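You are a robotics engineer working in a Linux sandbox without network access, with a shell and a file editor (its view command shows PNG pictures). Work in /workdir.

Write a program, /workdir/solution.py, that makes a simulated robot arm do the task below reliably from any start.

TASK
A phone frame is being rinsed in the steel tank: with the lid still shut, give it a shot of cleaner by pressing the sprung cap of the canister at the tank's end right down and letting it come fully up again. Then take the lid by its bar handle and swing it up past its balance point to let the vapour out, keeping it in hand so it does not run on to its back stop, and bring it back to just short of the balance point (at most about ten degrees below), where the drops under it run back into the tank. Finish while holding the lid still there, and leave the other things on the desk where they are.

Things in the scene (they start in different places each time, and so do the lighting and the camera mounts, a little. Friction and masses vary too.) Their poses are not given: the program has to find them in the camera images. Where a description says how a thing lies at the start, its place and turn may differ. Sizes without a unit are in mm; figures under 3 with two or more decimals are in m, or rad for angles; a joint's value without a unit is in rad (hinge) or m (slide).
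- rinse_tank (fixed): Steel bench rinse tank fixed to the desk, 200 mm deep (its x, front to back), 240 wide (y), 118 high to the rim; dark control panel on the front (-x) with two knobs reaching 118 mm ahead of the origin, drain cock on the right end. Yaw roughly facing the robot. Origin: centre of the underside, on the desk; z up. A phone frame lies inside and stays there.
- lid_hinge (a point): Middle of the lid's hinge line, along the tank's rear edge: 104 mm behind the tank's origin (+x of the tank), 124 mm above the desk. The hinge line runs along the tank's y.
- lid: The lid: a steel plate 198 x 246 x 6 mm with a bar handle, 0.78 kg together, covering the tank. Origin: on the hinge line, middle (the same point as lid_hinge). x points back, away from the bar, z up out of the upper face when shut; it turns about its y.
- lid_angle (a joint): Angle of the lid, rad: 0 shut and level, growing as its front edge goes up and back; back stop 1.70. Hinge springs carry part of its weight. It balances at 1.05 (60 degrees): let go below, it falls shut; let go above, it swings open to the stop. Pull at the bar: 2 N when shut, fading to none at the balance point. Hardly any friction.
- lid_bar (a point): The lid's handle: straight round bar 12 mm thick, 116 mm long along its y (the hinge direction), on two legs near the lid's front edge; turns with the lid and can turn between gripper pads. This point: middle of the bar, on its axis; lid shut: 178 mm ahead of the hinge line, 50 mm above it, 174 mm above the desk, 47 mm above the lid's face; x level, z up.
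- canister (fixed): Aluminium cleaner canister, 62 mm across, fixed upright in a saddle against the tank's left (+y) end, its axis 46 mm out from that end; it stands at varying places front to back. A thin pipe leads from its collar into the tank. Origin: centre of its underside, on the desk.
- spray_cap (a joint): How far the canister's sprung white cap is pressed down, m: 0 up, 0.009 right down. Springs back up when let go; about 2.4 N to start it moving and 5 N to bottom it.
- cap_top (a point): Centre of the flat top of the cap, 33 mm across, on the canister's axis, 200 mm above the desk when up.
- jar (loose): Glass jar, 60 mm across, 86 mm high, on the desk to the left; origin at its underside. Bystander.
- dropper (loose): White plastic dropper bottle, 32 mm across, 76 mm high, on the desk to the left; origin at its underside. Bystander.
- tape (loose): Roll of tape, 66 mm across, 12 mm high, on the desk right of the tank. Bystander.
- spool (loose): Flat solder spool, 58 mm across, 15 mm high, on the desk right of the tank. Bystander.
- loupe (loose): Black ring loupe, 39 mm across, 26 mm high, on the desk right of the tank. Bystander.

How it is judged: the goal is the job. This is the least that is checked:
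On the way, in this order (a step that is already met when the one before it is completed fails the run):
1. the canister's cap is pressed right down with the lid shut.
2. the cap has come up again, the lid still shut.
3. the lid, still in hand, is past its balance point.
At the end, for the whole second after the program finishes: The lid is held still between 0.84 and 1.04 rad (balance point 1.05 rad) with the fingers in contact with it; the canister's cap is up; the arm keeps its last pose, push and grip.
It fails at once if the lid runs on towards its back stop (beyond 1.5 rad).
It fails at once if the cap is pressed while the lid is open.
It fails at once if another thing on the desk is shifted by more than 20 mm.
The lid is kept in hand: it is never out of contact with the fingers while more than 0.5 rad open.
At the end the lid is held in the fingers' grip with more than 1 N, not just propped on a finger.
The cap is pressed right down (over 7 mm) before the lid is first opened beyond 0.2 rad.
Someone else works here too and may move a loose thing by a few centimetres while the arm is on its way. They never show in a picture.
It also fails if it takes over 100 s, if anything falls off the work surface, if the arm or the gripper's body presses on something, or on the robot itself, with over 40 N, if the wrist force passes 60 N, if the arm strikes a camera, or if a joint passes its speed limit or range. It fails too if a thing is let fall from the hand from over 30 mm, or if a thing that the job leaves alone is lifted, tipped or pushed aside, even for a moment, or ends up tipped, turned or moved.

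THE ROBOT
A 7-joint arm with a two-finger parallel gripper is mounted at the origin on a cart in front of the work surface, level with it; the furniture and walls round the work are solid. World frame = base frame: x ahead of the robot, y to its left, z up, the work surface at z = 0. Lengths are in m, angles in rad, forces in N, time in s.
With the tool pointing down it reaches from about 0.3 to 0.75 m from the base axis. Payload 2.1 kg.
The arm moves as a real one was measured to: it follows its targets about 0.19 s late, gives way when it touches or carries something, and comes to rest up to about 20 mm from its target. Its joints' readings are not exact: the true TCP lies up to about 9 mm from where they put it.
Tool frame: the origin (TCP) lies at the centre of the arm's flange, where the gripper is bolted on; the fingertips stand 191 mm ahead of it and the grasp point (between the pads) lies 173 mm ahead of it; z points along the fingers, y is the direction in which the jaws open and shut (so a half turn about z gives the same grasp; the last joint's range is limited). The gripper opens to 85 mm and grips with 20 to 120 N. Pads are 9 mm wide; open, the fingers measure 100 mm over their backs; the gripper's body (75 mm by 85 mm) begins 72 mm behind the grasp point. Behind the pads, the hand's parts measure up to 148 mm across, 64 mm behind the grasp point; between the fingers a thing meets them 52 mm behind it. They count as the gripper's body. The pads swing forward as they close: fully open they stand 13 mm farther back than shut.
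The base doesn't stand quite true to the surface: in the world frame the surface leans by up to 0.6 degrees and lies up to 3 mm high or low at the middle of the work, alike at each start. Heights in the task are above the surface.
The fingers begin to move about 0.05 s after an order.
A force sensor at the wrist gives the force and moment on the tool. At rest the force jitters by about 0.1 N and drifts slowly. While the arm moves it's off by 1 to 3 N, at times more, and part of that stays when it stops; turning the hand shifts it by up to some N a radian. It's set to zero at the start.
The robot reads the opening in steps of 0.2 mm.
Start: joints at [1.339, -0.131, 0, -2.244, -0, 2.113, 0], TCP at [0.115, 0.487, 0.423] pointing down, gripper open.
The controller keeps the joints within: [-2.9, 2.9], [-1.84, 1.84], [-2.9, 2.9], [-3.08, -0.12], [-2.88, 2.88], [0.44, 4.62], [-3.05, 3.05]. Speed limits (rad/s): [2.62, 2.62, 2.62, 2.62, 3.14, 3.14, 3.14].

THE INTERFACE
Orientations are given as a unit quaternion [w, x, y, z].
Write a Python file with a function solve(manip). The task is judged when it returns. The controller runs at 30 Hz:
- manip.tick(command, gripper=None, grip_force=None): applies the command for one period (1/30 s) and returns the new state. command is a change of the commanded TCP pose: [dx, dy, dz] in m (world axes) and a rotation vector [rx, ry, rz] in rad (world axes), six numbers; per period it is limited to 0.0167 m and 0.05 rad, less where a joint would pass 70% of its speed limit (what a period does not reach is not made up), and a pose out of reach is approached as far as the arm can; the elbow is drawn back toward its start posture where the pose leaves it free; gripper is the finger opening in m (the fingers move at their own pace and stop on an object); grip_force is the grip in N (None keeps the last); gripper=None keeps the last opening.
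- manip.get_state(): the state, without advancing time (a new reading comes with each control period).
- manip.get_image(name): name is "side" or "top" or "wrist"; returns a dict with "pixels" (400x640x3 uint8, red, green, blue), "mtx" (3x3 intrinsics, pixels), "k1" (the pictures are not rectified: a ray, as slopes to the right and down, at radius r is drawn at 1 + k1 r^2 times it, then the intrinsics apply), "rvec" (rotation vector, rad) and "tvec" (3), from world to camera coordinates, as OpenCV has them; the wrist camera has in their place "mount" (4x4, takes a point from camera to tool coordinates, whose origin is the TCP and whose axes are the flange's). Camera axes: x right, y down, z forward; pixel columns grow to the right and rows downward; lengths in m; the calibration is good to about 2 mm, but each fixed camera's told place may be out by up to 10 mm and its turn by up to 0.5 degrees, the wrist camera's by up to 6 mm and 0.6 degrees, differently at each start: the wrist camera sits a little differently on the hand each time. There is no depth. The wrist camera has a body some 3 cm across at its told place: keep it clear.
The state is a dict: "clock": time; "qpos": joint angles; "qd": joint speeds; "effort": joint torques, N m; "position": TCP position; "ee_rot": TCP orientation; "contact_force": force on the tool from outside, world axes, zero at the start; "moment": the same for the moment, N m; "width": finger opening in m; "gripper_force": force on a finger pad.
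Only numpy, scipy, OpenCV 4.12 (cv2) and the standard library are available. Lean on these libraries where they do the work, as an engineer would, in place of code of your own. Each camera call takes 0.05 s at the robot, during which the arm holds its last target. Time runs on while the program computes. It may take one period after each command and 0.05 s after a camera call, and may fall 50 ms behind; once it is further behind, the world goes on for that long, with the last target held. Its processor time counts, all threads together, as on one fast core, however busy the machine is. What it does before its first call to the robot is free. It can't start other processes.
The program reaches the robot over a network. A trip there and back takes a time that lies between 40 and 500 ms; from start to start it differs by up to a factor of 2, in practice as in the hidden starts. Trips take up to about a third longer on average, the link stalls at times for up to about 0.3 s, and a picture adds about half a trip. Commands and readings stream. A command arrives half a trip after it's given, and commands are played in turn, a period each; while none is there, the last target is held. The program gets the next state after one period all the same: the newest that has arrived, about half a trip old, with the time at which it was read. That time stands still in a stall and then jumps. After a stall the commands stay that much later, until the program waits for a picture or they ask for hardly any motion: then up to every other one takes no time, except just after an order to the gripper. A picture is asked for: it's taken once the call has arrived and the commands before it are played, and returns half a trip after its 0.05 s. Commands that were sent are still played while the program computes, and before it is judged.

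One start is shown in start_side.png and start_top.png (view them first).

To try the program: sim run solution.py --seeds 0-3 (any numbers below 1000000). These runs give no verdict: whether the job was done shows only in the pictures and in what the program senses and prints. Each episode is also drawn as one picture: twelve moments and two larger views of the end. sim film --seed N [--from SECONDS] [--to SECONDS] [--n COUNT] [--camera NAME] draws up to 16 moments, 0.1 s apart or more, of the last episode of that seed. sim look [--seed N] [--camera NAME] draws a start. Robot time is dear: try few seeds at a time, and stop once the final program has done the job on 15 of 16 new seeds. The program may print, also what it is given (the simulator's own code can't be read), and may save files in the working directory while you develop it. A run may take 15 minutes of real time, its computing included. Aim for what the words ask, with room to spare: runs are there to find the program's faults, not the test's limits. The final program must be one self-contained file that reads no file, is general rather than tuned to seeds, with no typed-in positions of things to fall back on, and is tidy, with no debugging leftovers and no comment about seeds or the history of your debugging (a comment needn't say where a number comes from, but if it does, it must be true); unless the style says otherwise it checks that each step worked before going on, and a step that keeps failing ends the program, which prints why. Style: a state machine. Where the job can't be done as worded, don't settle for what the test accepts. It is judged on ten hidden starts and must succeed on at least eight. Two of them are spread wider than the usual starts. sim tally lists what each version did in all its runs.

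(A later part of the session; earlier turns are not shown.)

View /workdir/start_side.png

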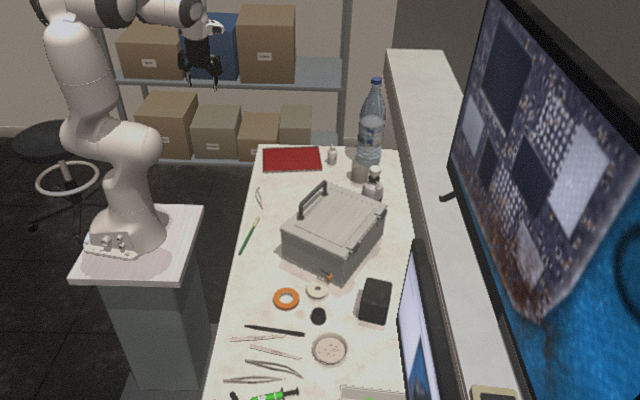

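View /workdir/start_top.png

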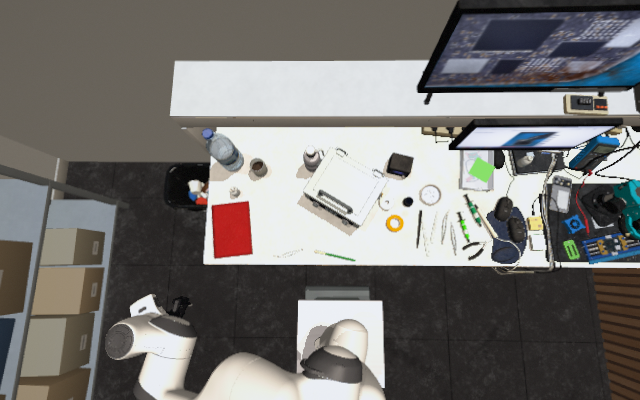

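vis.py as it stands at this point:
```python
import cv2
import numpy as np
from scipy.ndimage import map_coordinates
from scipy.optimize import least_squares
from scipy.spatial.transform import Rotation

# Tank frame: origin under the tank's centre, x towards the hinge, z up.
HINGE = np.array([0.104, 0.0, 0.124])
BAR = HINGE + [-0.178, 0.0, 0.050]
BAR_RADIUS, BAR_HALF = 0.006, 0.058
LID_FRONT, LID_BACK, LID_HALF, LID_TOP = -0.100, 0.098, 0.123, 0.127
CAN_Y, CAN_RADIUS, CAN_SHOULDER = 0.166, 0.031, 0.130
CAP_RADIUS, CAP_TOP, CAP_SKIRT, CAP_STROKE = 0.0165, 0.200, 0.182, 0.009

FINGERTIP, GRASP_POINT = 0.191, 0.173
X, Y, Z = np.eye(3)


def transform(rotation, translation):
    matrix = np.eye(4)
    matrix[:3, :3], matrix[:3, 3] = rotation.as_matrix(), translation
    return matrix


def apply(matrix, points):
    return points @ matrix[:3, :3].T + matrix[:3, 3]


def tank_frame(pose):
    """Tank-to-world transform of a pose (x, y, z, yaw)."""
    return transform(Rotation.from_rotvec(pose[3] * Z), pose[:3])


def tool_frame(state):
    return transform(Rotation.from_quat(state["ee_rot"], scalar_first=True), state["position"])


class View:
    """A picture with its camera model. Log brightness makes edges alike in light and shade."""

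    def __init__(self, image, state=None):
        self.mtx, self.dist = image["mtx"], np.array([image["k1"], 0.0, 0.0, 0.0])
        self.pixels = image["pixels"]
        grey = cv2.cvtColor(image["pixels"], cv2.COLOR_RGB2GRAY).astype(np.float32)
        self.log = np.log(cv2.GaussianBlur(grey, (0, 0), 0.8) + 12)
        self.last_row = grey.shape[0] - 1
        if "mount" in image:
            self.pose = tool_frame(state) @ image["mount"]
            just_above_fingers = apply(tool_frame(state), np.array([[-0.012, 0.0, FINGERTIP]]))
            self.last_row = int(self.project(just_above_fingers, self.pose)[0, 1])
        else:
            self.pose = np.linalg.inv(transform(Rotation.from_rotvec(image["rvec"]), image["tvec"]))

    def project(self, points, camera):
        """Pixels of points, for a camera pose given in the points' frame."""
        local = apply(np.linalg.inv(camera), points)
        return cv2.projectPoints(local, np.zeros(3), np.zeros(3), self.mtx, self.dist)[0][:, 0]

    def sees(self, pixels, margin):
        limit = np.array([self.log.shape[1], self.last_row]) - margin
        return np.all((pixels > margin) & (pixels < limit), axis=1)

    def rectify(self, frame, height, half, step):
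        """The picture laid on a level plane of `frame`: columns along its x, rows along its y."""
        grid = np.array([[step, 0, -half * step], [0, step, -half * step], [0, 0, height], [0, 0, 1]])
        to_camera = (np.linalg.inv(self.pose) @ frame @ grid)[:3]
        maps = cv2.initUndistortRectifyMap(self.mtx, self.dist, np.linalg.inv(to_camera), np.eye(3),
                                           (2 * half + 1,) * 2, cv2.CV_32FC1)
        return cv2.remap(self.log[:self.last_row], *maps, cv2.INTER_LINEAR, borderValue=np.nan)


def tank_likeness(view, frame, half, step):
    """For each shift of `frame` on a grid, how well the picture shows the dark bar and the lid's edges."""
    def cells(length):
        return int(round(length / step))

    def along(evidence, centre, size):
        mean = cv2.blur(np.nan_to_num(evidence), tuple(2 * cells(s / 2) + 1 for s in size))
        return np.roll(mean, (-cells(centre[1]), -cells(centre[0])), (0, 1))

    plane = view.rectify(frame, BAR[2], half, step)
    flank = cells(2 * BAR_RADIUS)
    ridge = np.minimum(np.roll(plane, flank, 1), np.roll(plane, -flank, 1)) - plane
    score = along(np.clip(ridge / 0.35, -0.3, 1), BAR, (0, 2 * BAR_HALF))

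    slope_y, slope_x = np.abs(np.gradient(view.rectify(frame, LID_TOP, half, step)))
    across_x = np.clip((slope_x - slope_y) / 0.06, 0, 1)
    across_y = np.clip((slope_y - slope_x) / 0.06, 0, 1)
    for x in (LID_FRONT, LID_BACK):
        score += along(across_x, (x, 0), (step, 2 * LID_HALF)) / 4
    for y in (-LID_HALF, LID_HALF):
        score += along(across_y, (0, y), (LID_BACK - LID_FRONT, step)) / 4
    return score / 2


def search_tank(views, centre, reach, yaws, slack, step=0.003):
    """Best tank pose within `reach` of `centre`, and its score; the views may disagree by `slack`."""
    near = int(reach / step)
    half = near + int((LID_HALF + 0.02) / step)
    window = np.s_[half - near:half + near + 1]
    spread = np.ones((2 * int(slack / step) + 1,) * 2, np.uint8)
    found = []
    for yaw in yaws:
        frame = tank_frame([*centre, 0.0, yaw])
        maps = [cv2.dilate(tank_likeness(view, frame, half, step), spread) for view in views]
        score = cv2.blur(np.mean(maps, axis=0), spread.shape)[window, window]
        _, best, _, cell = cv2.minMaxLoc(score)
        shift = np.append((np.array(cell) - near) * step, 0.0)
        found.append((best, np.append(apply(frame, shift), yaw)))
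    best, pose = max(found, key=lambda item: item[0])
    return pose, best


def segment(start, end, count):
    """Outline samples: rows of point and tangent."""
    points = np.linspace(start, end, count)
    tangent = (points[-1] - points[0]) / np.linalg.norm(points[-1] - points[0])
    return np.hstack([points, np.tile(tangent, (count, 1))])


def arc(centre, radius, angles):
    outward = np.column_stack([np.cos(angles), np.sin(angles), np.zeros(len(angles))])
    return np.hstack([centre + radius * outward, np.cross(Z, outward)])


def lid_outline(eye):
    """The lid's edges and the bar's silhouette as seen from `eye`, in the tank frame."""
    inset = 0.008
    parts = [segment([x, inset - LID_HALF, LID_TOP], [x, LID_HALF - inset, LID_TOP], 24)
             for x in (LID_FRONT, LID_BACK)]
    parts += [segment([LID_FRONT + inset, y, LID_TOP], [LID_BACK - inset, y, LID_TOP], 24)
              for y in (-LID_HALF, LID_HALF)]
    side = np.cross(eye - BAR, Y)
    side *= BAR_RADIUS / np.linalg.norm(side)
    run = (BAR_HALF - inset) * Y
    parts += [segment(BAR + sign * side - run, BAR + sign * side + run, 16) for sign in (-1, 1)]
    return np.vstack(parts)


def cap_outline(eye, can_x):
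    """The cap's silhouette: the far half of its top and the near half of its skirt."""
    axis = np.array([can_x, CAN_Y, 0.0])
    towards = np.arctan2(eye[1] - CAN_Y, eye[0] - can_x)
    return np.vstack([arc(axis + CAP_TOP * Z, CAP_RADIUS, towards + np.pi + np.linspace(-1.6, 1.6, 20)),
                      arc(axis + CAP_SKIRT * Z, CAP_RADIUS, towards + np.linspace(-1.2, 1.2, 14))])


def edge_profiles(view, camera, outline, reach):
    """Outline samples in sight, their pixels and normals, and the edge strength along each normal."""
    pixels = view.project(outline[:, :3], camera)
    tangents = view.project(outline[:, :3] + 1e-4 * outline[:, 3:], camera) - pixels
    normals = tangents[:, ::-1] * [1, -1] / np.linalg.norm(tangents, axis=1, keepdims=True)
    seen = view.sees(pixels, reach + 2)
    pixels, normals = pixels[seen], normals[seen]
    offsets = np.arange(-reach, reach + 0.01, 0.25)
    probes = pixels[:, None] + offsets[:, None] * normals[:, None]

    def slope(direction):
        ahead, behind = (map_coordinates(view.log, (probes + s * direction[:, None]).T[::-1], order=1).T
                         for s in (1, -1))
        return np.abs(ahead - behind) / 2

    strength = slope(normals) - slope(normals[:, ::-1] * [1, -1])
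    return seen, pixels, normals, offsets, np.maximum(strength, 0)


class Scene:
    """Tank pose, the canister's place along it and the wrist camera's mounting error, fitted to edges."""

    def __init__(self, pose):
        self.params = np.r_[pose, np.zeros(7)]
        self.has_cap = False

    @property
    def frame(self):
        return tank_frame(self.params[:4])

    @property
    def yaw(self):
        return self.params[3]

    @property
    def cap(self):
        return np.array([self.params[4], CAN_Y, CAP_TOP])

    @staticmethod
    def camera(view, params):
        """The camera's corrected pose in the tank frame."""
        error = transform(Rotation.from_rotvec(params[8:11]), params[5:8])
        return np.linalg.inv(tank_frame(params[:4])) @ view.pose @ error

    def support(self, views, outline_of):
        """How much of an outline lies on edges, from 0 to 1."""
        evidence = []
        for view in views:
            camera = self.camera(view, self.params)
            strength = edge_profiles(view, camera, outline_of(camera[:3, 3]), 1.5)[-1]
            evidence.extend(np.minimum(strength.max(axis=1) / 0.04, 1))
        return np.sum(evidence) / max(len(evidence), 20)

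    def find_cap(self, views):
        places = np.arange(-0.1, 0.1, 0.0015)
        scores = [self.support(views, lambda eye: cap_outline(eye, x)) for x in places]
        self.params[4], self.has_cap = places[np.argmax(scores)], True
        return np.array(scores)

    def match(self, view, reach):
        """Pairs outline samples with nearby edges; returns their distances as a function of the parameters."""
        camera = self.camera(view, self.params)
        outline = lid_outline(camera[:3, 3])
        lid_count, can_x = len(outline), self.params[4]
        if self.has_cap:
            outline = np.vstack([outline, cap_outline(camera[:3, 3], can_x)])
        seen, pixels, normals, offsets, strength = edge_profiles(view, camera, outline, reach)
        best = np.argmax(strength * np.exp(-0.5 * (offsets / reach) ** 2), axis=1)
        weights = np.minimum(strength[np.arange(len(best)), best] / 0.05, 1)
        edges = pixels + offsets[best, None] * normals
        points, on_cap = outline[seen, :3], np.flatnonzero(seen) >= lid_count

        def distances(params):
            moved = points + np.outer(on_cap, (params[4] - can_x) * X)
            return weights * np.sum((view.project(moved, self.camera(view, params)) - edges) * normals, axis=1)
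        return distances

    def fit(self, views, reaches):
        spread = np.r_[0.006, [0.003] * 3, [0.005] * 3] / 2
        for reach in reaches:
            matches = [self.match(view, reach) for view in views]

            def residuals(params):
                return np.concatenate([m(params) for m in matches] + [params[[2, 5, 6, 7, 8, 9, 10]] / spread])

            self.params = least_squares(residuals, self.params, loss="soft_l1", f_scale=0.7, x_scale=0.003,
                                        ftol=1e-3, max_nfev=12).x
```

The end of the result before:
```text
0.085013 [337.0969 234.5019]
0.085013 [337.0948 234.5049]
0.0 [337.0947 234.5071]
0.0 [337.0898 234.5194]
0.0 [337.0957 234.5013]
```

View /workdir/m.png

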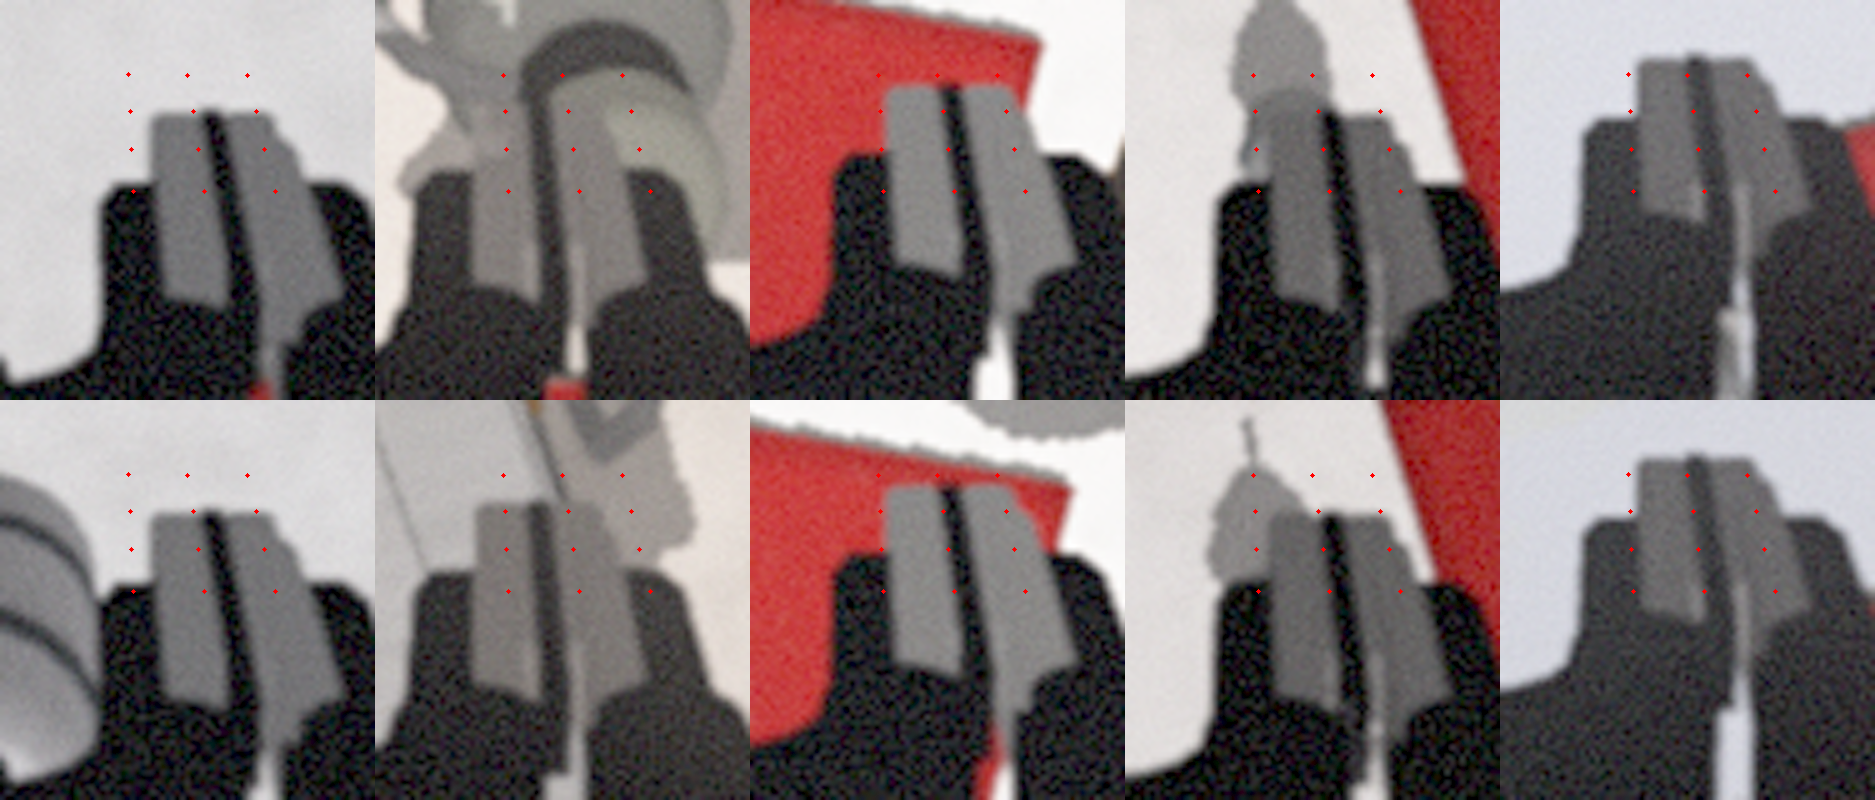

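```bash
cd /workdir; cat > solution.py <<'E'
"""Give the rinse tank a shot of cleaner, air it, and hold its lid just short of balance.

The fixed cameras find the tank roughly. The wrist camera then fits the outline of lid, bar and
cap from close by, referred to the fingertips in its own pictures. The cap is pressed by feel,
which also gives the true height. The lid is swung with the hand upright, the bar turning
between the pads.
"""
from enum import Enum, auto

import cv2
import numpy as np
from scipy.ndimage import map_coordinates, median_filter
from scipy.optimize import least_squares
from scipy.spatial.transform import Rotation

X, Y, Z = np.eye(3)

# Shapes in the tank frame: origin under the tank's centre, x towards the hinge, z up.
HINGE = np.array([0.104, 0.0, 0.124])
BAR = HINGE + [-0.178, 0.0, 0.050]
BAR_RADIUS, BAR_HALF_LENGTH = 0.006, 0.058
LID_HALF_DEPTH, LID_HALF_WIDTH, LID_TOP = 0.099, 0.123, 0.127
CAP_Y, CAP_RADIUS, CAP_TOP, CAP_SKIRT, CAP_STROKE = 0.166, 0.0165, 0.200, 0.186, 0.009
LID_BALANCE = 1.05

# The robot.
RATE = 30
FINGERTIP, GRASP_POINT = 0.191, 0.173
PAD_HALF_WIDTH, FULLY_OPEN = 0.0045, 0.085
REACH = (0.3, 0.75)

# The job.
TRAVEL_HEIGHT = 0.36
PRESS_FORCE, TOUCH_FORCE = 9.0, 1.3
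GRIP_FORCE, FORCE_LIMIT = 30.0, 30.0
AIRING_ANGLE, DRAINING_ANGLE = 1.25, 0.96
TRIES, TIME_LIMIT = 3, 95.0


class StepFailed(Exception):
    """A step did not work; `resume` is the state to try again from, if that is safe."""

    def __init__(self, reason, resume=None):
        super().__init__(reason)
        self.resume = resume


# ---------------------------------------------------------------- geometry

def transform(rotation, translation):
    matrix = np.eye(4)
    matrix[:3, :3], matrix[:3, 3] = rotation.as_matrix(), translation
    return matrix


def apply(matrix, points):
    return np.asarray(points) @ matrix[:3, :3].T + matrix[:3, 3]


def level_frame(x, y, z, yaw):
    return transform(Rotation.from_rotvec(yaw * Z), [x, y, z])


def yaw_of(frame):
    return np.arctan2(frame[1, 0], frame[0, 0])


def tool_frame(state):
    return transform(Rotation.from_quat(state["ee_rot"], scalar_first=True), state["position"])


def hand_across_bar(tank):
    """Fingers down, jaws across the bar, wrist camera on the side away from the canister."""
    return Rotation.from_euler("xz", [np.pi, yaw_of(tank) + np.pi / 2])


def bar_at(angle):
    """The bar's middle in the tank frame, with the lid open by `angle`."""
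    return HINGE + Rotation.from_rotvec(angle * Y).apply(BAR - HINGE)


def ease(duration):
    """Progress from 0 to 1 for each control period, starting and ending at rest."""
    return (1 - np.cos(np.linspace(0, np.pi, max(int(duration * RATE), 2) + 1)[1:])) / 2


# ---------------------------------------------------------------- vision

class View:
    """A picture with its camera model and the camera's pose in the world."""

    def __init__(self, image, state=None):
        self.mtx, self.dist = image["mtx"], np.array([image["k1"], 0.0, 0.0, 0.0])
        grey = cv2.cvtColor(image["pixels"], cv2.COLOR_RGB2GRAY).astype(np.float32)
        # The square root makes edges about as strong in shade as in light.
        self.tone = np.sqrt(cv2.GaussianBlur(grey, (0, 0), 0.8) + 12) / 5
        self.clear_rows = len(grey)
        if "mount" in image:
            self.tool, self.mount = tool_frame(state), image["mount"]
            self.shift_camera(np.zeros(3))
        else:
            self.pose = np.linalg.inv(transform(Rotation.from_rotvec(image["rvec"]), image["tvec"]))

    def shift_camera(self, shift):
        """Moves the wrist camera from its told place; rows that the fingers reach are not used."""
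        mount = self.mount @ level_frame(*shift, 0.0)
        self.pose = self.tool @ mount
        self.clear_rows = int(self.project([[-PAD_HALF_WIDTH, 0, FINGERTIP]], mount)[0, 1])

    def project(self, points, camera):
        """Pixels of points, for a camera pose given in the points' frame."""
        local = apply(np.linalg.inv(camera), points)
        return cv2.projectPoints(local, np.zeros(3), np.zeros(3), self.mtx, self.dist)[0][:, 0]

    def sample(self, pixels):
        return map_coordinates(self.tone, pixels.T[::-1], order=1, mode="nearest").T

    def rectify(self, frame, height, half, step):
        """The picture laid on a level plane of `frame`: columns along its x, rows along its y."""
        grid = np.array([[step, 0, -half * step], [0, step, -half * step], [0, 0, height], [0, 0, 1]])
        to_camera = (np.linalg.inv(self.pose) @ frame @ grid)[:3]
        maps = cv2.initUndistortRectifyMap(self.mtx, self.dist, np.linalg.inv(to_camera), np.eye(3),
                                           (2 * half + 1,) * 2, cv2.CV_32FC1)
        return cv2.remap(self.tone[:self.clear_rows], *maps, cv2.INTER_LINEAR, borderValue=np.nan)


def camera_shift(views):
    """The wrist camera's sideways mounting error, from the dark seam between the shut fingers."""
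    first = views[0]
    tip = np.array([-PAD_HALF_WIDTH, 0, FINGERTIP])
    told, lower = first.project([tip, tip - 0.02 * Z], first.mount)
    along = (lower - told) / np.linalg.norm(lower - told)
    offsets = np.mgrid[-16:16.1:0.5, -16:16.1:0.5].reshape(2, -1).T

    def seam(distances):
        line = (told + offsets)[:, None] + distances[:, None] * along
        left, middle, right = (np.mean([view.sample(line + [side, 0]) for view in views], axis=0)
                               for side in (-4, 0, 4))
        return np.clip((np.minimum(left, right) - middle) / 0.25, 0, 1).mean(axis=1)

    score = seam(np.arange(0.5, 16)) + seam(np.arange(0.5, 4)) - seam(-np.arange(0.5, 4))
    depth = apply(np.linalg.inv(first.mount), tip)[2]
    return np.append(-offsets[np.argmax(score)] * depth / first.mtx[0, 0], 0.0), score.max() / 2


def tank_likeness(view, frame, half, step):
    """For each shift of `frame` on a grid, how well the picture shows the dark bar and the lid's edges."""
    def cells(length):
        return int(round(length / step))

    def mean_over(evidence, centre, half_size):
        mean = cv2.blur(np.nan_to_num(evidence), tuple(2 * cells(size) + 1 for size in half_size))
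        return np.roll(mean, (-cells(centre[1]), -cells(centre[0])), (0, 1))

    plane = view.rectify(frame, BAR[2], half, step)
    flank = cells(2 * BAR_RADIUS)
    ridge = np.minimum(np.roll(plane, flank, 1), np.roll(plane, -flank, 1)) - plane
    score = mean_over(np.clip(ridge / 0.35, -0.3, 1), BAR, (0, BAR_HALF_LENGTH))

    slope_y, slope_x = np.abs(np.gradient(view.rectify(frame, LID_TOP, half, step)))
    excess = (slope_x - slope_y) / 0.06
    for sign in (-1, 1):
        score += mean_over(np.clip(excess, 0, 1), (sign * LID_HALF_DEPTH, 0), (step, LID_HALF_WIDTH)) / 3
        score += mean_over(np.clip(-excess, 0, 1), (0, sign * LID_HALF_WIDTH), (LID_HALF_DEPTH, step)) / 3
    return score / 2


def search_tank(views, around, reach, turns, step, slack=0.0):
    """The likeliest tank frame near `around`, and its score; the views may disagree by `slack`."""
    near = int(reach / step)
    half = near + int((LID_HALF_WIDTH + 0.02) / step)
    window = np.s_[half - near:half + near + 1]
    spread = np.ones((2 * int(slack / step) + 1,) * 2, np.uint8)
    found = []
    for turn in turns:
        frame = around @ level_frame(0, 0, 0, turn)
        maps = [cv2.dilate(tank_likeness(view, frame, half, step), spread) for view in views]
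        _, score, _, cell = cv2.minMaxLoc(cv2.blur(np.mean(maps, axis=0), spread.shape)[window, window])
        found.append((frame @ level_frame(*(np.array(cell) - near) * step, 0, 0), score))
    return max(found, key=lambda candidate: candidate[1])


# An outline has a row per sample: point, tangent, and polarity (+1 or -1 if it is known on which
# side of the tangent the picture is brighter, else 0).

def segment(start, end, count, polarity=0):
    tangent = np.subtract(end, start) / np.linalg.norm(np.subtract(end, start))
    return np.hstack([np.linspace(start, end, count), np.tile([*tangent, polarity], (count, 1))])


def arc(centre, radius, angles, polarity=0):
    outward = np.column_stack([np.cos(angles), np.sin(angles), np.zeros(len(angles))])
    return np.column_stack([centre + radius * outward, np.cross(Z, outward), np.full(len(angles), polarity)])


def lid_outline(eye):
    """The lid's edges and the dark bar's silhouette as seen from `eye`."""
    inset = 0.008
    x, y = LID_HALF_DEPTH, LID_HALF_WIDTH
    side = np.cross(Y, eye - BAR)
    side *= BAR_RADIUS / np.linalg.norm(side)
    run = (BAR_HALF_LENGTH - inset) * Y
    parts = []
    for sign in (-1, 1):
        parts += [segment([sign * x, inset - y, LID_TOP], [sign * x, y - inset, LID_TOP], 32),
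                  segment([inset - x, sign * y, LID_TOP], [x - inset, sign * y, LID_TOP], 32),
                  segment(BAR + sign * side - run, BAR + sign * side + run, 20, sign)]
    return np.vstack(parts)


def cap_outline(eye, cap_x):
    """The cap's silhouette: the far half of its top, and its near skirt against the black collar."""
    axis = np.array([cap_x, CAP_Y, 0.0])
    towards = np.arctan2(eye[1] - CAP_Y, eye[0] - cap_x)
    return np.vstack([arc(axis + CAP_TOP * Z, CAP_RADIUS, towards + np.pi + np.linspace(-1.6, 1.6, 24)),
                      arc(axis + CAP_SKIRT * Z, CAP_RADIUS, towards + np.linspace(-1.2, 1.2, 20), -1)])


def find_edges(view, camera, outline, reach):
    """The best edge within `reach` pixels of each outline sample: its pixel, normal and strength (0 to 1)."""
    pixels = view.project(outline[:, :3], camera)
    tangents = view.project(outline[:, :3] + 1e-4 * outline[:, 3:6], camera) - pixels
    tangents /= np.linalg.norm(tangents, axis=1, keepdims=True)
    normals = tangents[:, ::-1] * [-1, 1]
    offsets = np.arange(-reach, reach + 0.01, 0.25)
    probes = pixels[:, None] + offsets[:, None] * normals[:, None]
    across, along = ((view.sample(probes + unit[:, None]) - view.sample(probes - unit[:, None])) / 2
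                     for unit in (normals, tangents))
    polarity = outline[:, 6:]
    strength = np.where(polarity, across * polarity, np.abs(across)) - np.abs(along)
    strength *= np.exp(-0.5 * (offsets / reach) ** 2)
    seen = np.all((pixels > reach + 2) & (pixels < np.array([view.tone.shape[1], view.clear_rows]) - reach - 2), axis=1)
    edges = pixels + offsets[np.argmax(strength, axis=1), None] * normals
    return edges, normals, np.where(seen, np.clip(strength.max(axis=1) / 0.05, 0, 1), np.nan)


def support(view, tank, outline_of):
    """The share of an outline's visible part that lies on edges."""
    camera = np.linalg.inv(tank) @ view.pose
    strength = find_edges(view, camera, outline_of(camera[:3, 3]), 1.5)[2]
    return np.nansum(strength) / max(np.isfinite(strength).sum(), 30)


def fit_lid(view, tank):
    """Corrects a tank frame that is some millimetres out; returns it with its support."""
    for axis in (X, Y):
        tank = max((tank @ level_frame(*shift * axis, 0) for shift in np.arange(-0.012, 0.0121, 0.001)),
                   key=lambda frame: support(view, frame, lid_outline))
    for reach in (4, 3, 2):
        camera = np.linalg.inv(tank) @ view.pose
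        outline = lid_outline(camera[:3, 3])
        edges, normals, strength = find_edges(view, camera, outline, reach)

        def residuals(change):
            pixels = view.project(apply(level_frame(*change), outline[:, :3]), camera)
            return np.r_[np.nan_to_num(strength) * np.sum((pixels - edges) * normals, axis=1), change / 0.005]

        change = least_squares(residuals, np.zeros(4), loss="soft_l1", f_scale=0.5, x_scale=0.003, ftol=1e-4).x
        tank = tank @ level_frame(*change)
    return tank, support(view, tank, lid_outline)


def locate_cap(view, tank):
    """The cap's place along the tank's end, and its support."""
    places = np.arange(-LID_HALF_DEPTH, LID_HALF_DEPTH, 0.001)
    scores = [support(view, tank, lambda eye: cap_outline(eye, x)) for x in places]
    return places[np.argmax(scores)], max(scores)


# ---------------------------------------------------------------- motion

class Arm:
    """Steers the shut fingers' tip. `aim` is where it is told to be; the arm lags and gives way."""

    def __init__(self, manip):
        self.manip = manip
        self.state = manip.get_state()
        self.hand = Rotation.from_quat(self.state["ee_rot"], scalar_first=True)
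        self.aim = self.tip
        self.force_zero = np.zeros(3)

    def point(self, distance):
        """The measured position of the point `distance` ahead of the flange."""
        return apply(tool_frame(self.state), distance * Z)

    @property
    def tip(self):
        return self.point(FINGERTIP)

    @property
    def force(self):
        return self.state["contact_force"] - self.force_zero

    def step(self, aim=None, hand=None, **gripper):
        aim = self.aim if aim is None else aim
        hand = self.hand if hand is None else hand
        move = aim - self.aim - (hand.apply(Z) - self.hand.apply(Z)) * FINGERTIP
        self.state = self.manip.tick(np.r_[move, (hand * self.hand.inv()).as_rotvec()], **gripper)
        self.aim, self.hand = aim, hand
        if self.state["clock"] > TIME_LIMIT:
            raise StepFailed("out of time")

    def wait(self, duration):
        for _ in range(int(duration * RATE)):
            self.step()

    def come_to_rest(self):
        """Waits until the commands under way have been played and the readings stand still."""
        self.wait(0.6)
        for _ in range(8):
            before, clock = self.tip, self.state["clock"]
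            self.wait(0.25)
            if np.linalg.norm(self.tip - before) < 0.003 * (self.state["clock"] - clock):
                return

    def zero_force(self):
        readings = []
        for _ in range(8):
            self.step()
            readings.append(self.state["contact_force"])
        self.force_zero = np.mean(readings, axis=0)

    def glide(self, goal, hand=None, speed=0.18):
        start, start_hand = self.aim, self.hand
        turn = np.zeros(3) if hand is None else (hand * start_hand.inv()).as_rotvec()
        for done in ease(0.4 + max(np.linalg.norm(goal - start) / speed, np.linalg.norm(turn) / 0.7)):
            self.step(start + done * (goal - start), Rotation.from_rotvec(done * turn) * start_hand)

    def creep(self, line, climb):
        """One period up or down at `climb` m/s, drawing the measured tip on to the upright through `line`."""
        drift = np.clip(0.8 * (line - self.tip)[:2], -0.008, 0.008)
        self.step(self.aim + np.append(drift, climb) / RATE)

    def lower_to(self, goal, tolerance):
        """Brings the measured tip down to `goal`; false if it meets something or cannot get there."""
        for _ in range(7 * RATE):
            error = goal - self.tip
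            if np.linalg.norm(self.force) > 8.0:
                return False
            if np.linalg.norm(error) < tolerance:
                return True
            self.creep(goal, np.clip(0.7 * error[2], -0.03, 0.03))
        return False

    def look(self):
        self.come_to_rest()
        image = self.manip.get_image("wrist")
        self.step()
        return View(image, self.state)


# ---------------------------------------------------------------- the job

class State(Enum):
    FIND_TANK = auto()
    SURVEY = auto()
    FIND_CAP = auto()
    PRESS_CAP = auto()
    RELEASE_CAP = auto()
    FIND_BAR = auto()
    GRASP_BAR = auto()
    AIR_TANK = auto()
    DRAIN_LID = auto()
    DONE = auto()


class Job:
    """One method per state: each checks its own result and returns the next state."""

    def __init__(self, manip):
        self.manip, self.arm = manip, Arm(manip)
        self.tank = None              # tank frame in the world, as last measured
        self.cap_x = 0.0              # the canister's place along the tank's end
        self.cap_bottom = None        # tip height with the cap right down
        self.shut_finger_views = []
        self.camera_shift = np.zeros(3)
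        self.lid_aim = 0.0            # the lid angle that the arm is told to hold

    def run(self):
        state, failures = State.FIND_TANK, dict.fromkeys(State, 0)
        while state is not State.DONE:
            try:
                state = getattr(self, state.name.lower())()
            except StepFailed as failure:
                failures[state] += 1
                print(f"{state.name} failed: {failure}")
                if failure.resume is None or failures[state] >= TRIES:
                    print("Stopping: the job is not done.")
                    return
                state = failure.resume
        print(f"Done: holding the lid at {self.lid_angle():.2f} rad.")

    def look_from(self, tip):
        """A wrist picture with the fingertips at a place in the tank frame."""
        arm, goal = self.arm, apply(self.tank, tip)
        if arm.aim[2] < goal[2] - 0.02:
            arm.glide(np.append(arm.aim[:2], goal[2]))
        arm.glide(goal, hand_across_bar(self.tank))
        view = arm.look()
        if arm.state["width"] < 0.002:
            self.shut_finger_views.append(view)
            shift, score = camera_shift(self.shut_finger_views)
            if score > 0.5:
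                self.camera_shift = shift
        view.shift_camera(self.camera_shift)
        return view

    def measure_lid(self, view, guess, resume):
        tank, score = fit_lid(view, guess)
        if score < 0.45:
            raise StepFailed(f"the lid's outline does not match the picture (support {score:.2f})", resume)
        self.tank = tank

    def find_tank(self):
        self.arm.step(gripper=0.0, grip_force=GRIP_FORCE)
        views = [View(self.manip.get_image(name)) for name in ("top", "side")]
        work_area = level_frame(np.mean(REACH), 0, 0, 0)
        self.tank, score = search_tank(views, work_area, 0.3, np.radians(np.arange(-60, 61, 3)), 0.003, 0.012)
        if score < 0.4:
            raise StepFailed(f"no tank in the fixed cameras' pictures (score {score:.2f})", State.FIND_TANK)
        return State.SURVEY

    def survey(self):
        view = self.look_from([-0.02, 0.06, TRAVEL_HEIGHT])
        guess, _ = search_tank([view], self.tank, 0.036, np.radians(np.arange(-8, 8.1, 1)), 0.002)
        self.measure_lid(view, guess, State.FIND_TANK)
        return State.FIND_CAP

    def find_cap(self):
        """Looks at the cap aslant, so that its collar shows, until it has been seen from over its own place."""
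        for height in (0.10, 0.08, 0.07):
            view = self.look_from([self.cap_x, CAP_Y + 0.005, CAP_TOP + height])
            self.measure_lid(view, self.tank, State.SURVEY)
            expected = self.cap_x
            self.cap_x, score = locate_cap(view, self.tank)
            if score < 0.4:
                raise StepFailed(f"no cap in the picture (support {score:.2f})", State.FIND_CAP)
            if height < 0.10 and abs(self.cap_x - expected) < 0.005:
                return State.PRESS_CAP
        raise StepFailed("the pictures disagree on where the cap is", State.SURVEY)

    def press_cap(self):
        arm, cap = self.arm, apply(self.tank, [self.cap_x, CAP_Y, CAP_TOP])
        arm.zero_force()
        if not arm.lower_to(cap + 0.02 * Z, 0.003):
            raise StepFailed("could not line up over the cap", State.FIND_CAP)
        arm.zero_force()
        while arm.force[2] < PRESS_FORCE:
            if arm.tip[2] < cap[2] - 0.03 or arm.aim[2] < cap[2] - 0.07:
                raise StepFailed("the fingers missed the cap", State.FIND_CAP)
            arm.creep(cap if arm.force[2] < TOUCH_FORCE else arm.tip, -0.01)
        arm.come_to_rest()
        self.cap_bottom = arm.tip[2]
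        if arm.force[2] < 0.8 * PRESS_FORCE:
            raise StepFailed("the cap is not down on its stop", State.FIND_CAP)
        return State.RELEASE_CAP

    def release_cap(self):
        """Backs off slowly; the cap shows that it rises by pushing on the fingers all through its stroke."""
        arm, trace = self.arm, []
        while arm.tip[2] < self.cap_bottom + CAP_STROKE + 0.008:
            arm.creep(arm.tip, 0.012)
            trace.append((arm.tip[2] - self.cap_bottom, arm.force[2]))
        rise, push = np.transpose(trace)
        touching = median_filter(push, 5) - np.median(push[-8:]) > TOUCH_FORCE
        stroke = rise[touching].max(initial=0.0)
        if stroke < 0.7 * CAP_STROKE:
            raise StepFailed(f"the cap followed the fingers up by only {1000 * stroke:.1f} mm", State.FIND_CAP)
        return State.FIND_BAR

    def find_bar(self):
        view = self.look_from(BAR + 0.11 * Z)
        self.measure_lid(view, self.tank, State.FIND_BAR)
        self.tank[2, 3] = self.cap_bottom + CAP_STROKE - CAP_TOP
        return State.GRASP_BAR

    def grasp_bar(self):
        arm = self.arm
        arm.step(gripper=0.06)
        arm.zero_force()
        goal = apply(self.tank, BAR) - (FINGERTIP - GRASP_POINT + 0.002) * Z
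        arm.glide(arm.aim - 0.07 * Z)
        if not arm.lower_to(goal, 0.0025):
            raise StepFailed("could not bring the fingers round the bar", State.FIND_BAR)
        arm.step(gripper=0.0, grip_force=GRIP_FORCE)
        arm.wait(0.8)
        arm.come_to_rest()
        if not self.holds_bar():
            width = arm.state["width"]
            arm.step(gripper=0.06)
            arm.wait(1.0)
            raise StepFailed(f"the fingers shut to {1000 * width:.1f} mm, not on the bar", State.FIND_BAR)
        # The pads now centre the bar, which fixes the tank front to back better than the pictures do.
        held = apply(np.linalg.inv(self.tank), arm.point(GRASP_POINT))
        self.tank = self.tank @ level_frame(held[0] - BAR[0], 0, 0, 0)
        return State.AIR_TANK

    def holds_bar(self):
        state = self.arm.state
        return abs(state["width"] - 2 * BAR_RADIUS) < 0.005 and state["gripper_force"] > 5.0

    def lid_angle(self):
        """The lid's angle, from where the pads are about the hinge."""
        held = apply(np.linalg.inv(self.tank), self.arm.point(GRASP_POINT))
        now, shut = held - HINGE, BAR - HINGE
        return np.arctan2(now[2], -now[0]) - np.arctan2(shut[2], -shut[0])

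    def swing(self, angle, speed):
        """Moves the aim along the bar's arc, watching grip and force."""
        arm, start = self.arm, self.lid_aim
        for done in ease(0.4 + abs(angle - start) / speed):
            previous, self.lid_aim = self.lid_aim, start + done * (angle - start)
            arm.step(arm.aim + self.tank[:3, :3] @ (bar_at(self.lid_aim) - bar_at(previous)))
            if arm.state["width"] < BAR_RADIUS:
                raise StepFailed("the bar slipped out of the fingers")
            if np.linalg.norm(arm.force) > FORCE_LIMIT:
                raise StepFailed("the lid resists the swing")
        arm.come_to_rest()

    def bring_lid_to(self, angle, tolerance, speed):
        """Swings the lid, making up for what the arm gives way; true once it is held at `angle`."""
        for _ in range(5):
            self.swing(self.lid_aim + angle - self.lid_angle(), speed)
            if abs(self.lid_angle() - angle) < tolerance:
                return self.holds_bar()
        return False

    def air_tank(self):
        if not self.bring_lid_to(AIRING_ANGLE, (AIRING_ANGLE - LID_BALANCE) / 2, 0.25):
            raise StepFailed(f"the lid is not held past its balance point ({self.lid_angle():.2f} rad)")
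        self.arm.wait(1.5)
        return State.DRAIN_LID

    def drain_lid(self):
        if not self.bring_lid_to(DRAINING_ANGLE, 0.02, 0.15):
            raise StepFailed(f"the lid is not held short of its balance point ({self.lid_angle():.2f} rad)")
        self.arm.wait(1.0)
        return State.DONE


def solve(manip):
    Job(manip).run()
E
cat > t5.py <<'E'
import pickle,glob,time
from solution import *
np.set_printoptions(precision=4,suppress=True,linewidth=150)
def draw(v,pix,T,cx=None,k=2):
    im=cv2.resize(pix[:280,:,::-1],None,fx=k,fy=k,interpolation=cv2.INTER_CUBIC)
    cam=np.linalg.inv(T)@v.pose; o=lid_outline(cam[:3,3])
    if cx is not None:o=np.vstack([o,cap_outline(cam[:3,3],cx)])
    for p in v.project(o[:,:3],cam): cv2.circle(im,tuple(np.round((p+.5)*k-.5).astype(int)),1,(0,0,255),-1)
    return im[:,150*k:500*k]
if __name__=='__main__':
  rows=[]
  for f in sorted(glob.glob('data/p2*')):
    D=pickle.load(open(f,'rb'))
    T,s=search_tank([View(D['top']),View(D['side'])],level_frame(.525,0,0,0),.3,np.radians(np.arange(-60,61,3)),.003,.012);print(T[:3,3],yaw_of(T),s)
    V=[View(*v) for v in D['v']]
    sh,s=camera_shift(V[3:5]);print('shift',sh,s)
    for v in V:v.shift_camera(sh)
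    T,s=search_tank([V[1]],T,.036,np.radians(np.arange(-8,8.1,1)),.002);print(T[:3,3],yaw_of(T),s)
    r=[]
    for i in (1,0,2):
        t=time.time();T,s=fit_lid(V[i],T);cx,c=locate_cap(V[i],T);print(i,T[:3,3],yaw_of(T),s,cx,c,time.time()-t)
        r.append(draw(V[i],D['v'][i][0]['pixels'],T,cx))
    rows.append(np.hstack(r))
  cv2.imwrite('m.png',np.vstack(rows))
E
python3 t5.py
```

View /workdir/m.png

```text
[0.495  0.0534 0.    ] 0.3141592653589793 0.900262176990509
shift [-0.0015 -0.0003  0.    ] 0.9549724
[0.5031 0.0605 0.    ] 0.3490658503988659 0.8348618745803833
1 [0.5024 0.0593 0.0096] 0.34434486432755307 0.9056452228264981 -0.099 0.0 0.2042064666748047
0 [0.5006 0.0557 0.0083] 0.33731602244292036 0.9301307297978629 -0.05199999999999996 0.7528239056913325 0.19217824935913086
2 [0.5026 0.0641 0.0095] 0.3476280046345486 0.9261454667969196 -0.05199999999999996 0.8313373306385994 0.19617843627929688
[0.5217 0.0712 0.    ] -0.20943951023931953 0.9151120781898499
shift [-0.0021 -0.0041  0.    ] 1.0
[0.5222 0.063  0.    ] -0.19198621771937624 0.791671633720398
1 [0.52   0.0618 0.0059] -0.19400657653306422 0.8990038036611867 -0.05999999999999997 0.019788241917560925 0.14185714721679688
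0 [0.5199 0.0607 0.0034] -0.197349778874458 0.9355563239440091 -0.004999999999999921 0.7618655081136944 0.1378788948059082
2 [0.5217 0.0644 0.0061] -0.18809931706344538 0.919971050566574 -0.004999999999999921 0.7496637294005072 0.15279531478881836
[ 0.5429 -0.0211  0.    ] -0.15707963267948966 0.870186448097229
shift [-0.0009  0.0032  0.    ] 0.92973816
[ 0.561 -0.021  0.   ] -0.10471975511965978 0.803882896900177
1 [ 0.5589 -0.0215  0.0052] -0.11203087977528027 0.8842149076548765 -0.099 0.0 0.13309311866760254
0 [ 0.5582 -0.0268  0.0037] -0.11893701461466896 0.9263769264365914 -0.005999999999999922 0.5854423268168824 0.1306474208831787
2 [ 0.5609 -0.0185  0.0048] -0.11046591993908438 0.9207252554808295 -0.004999999999999921 0.9598702439482342 0.13773274421691895
```

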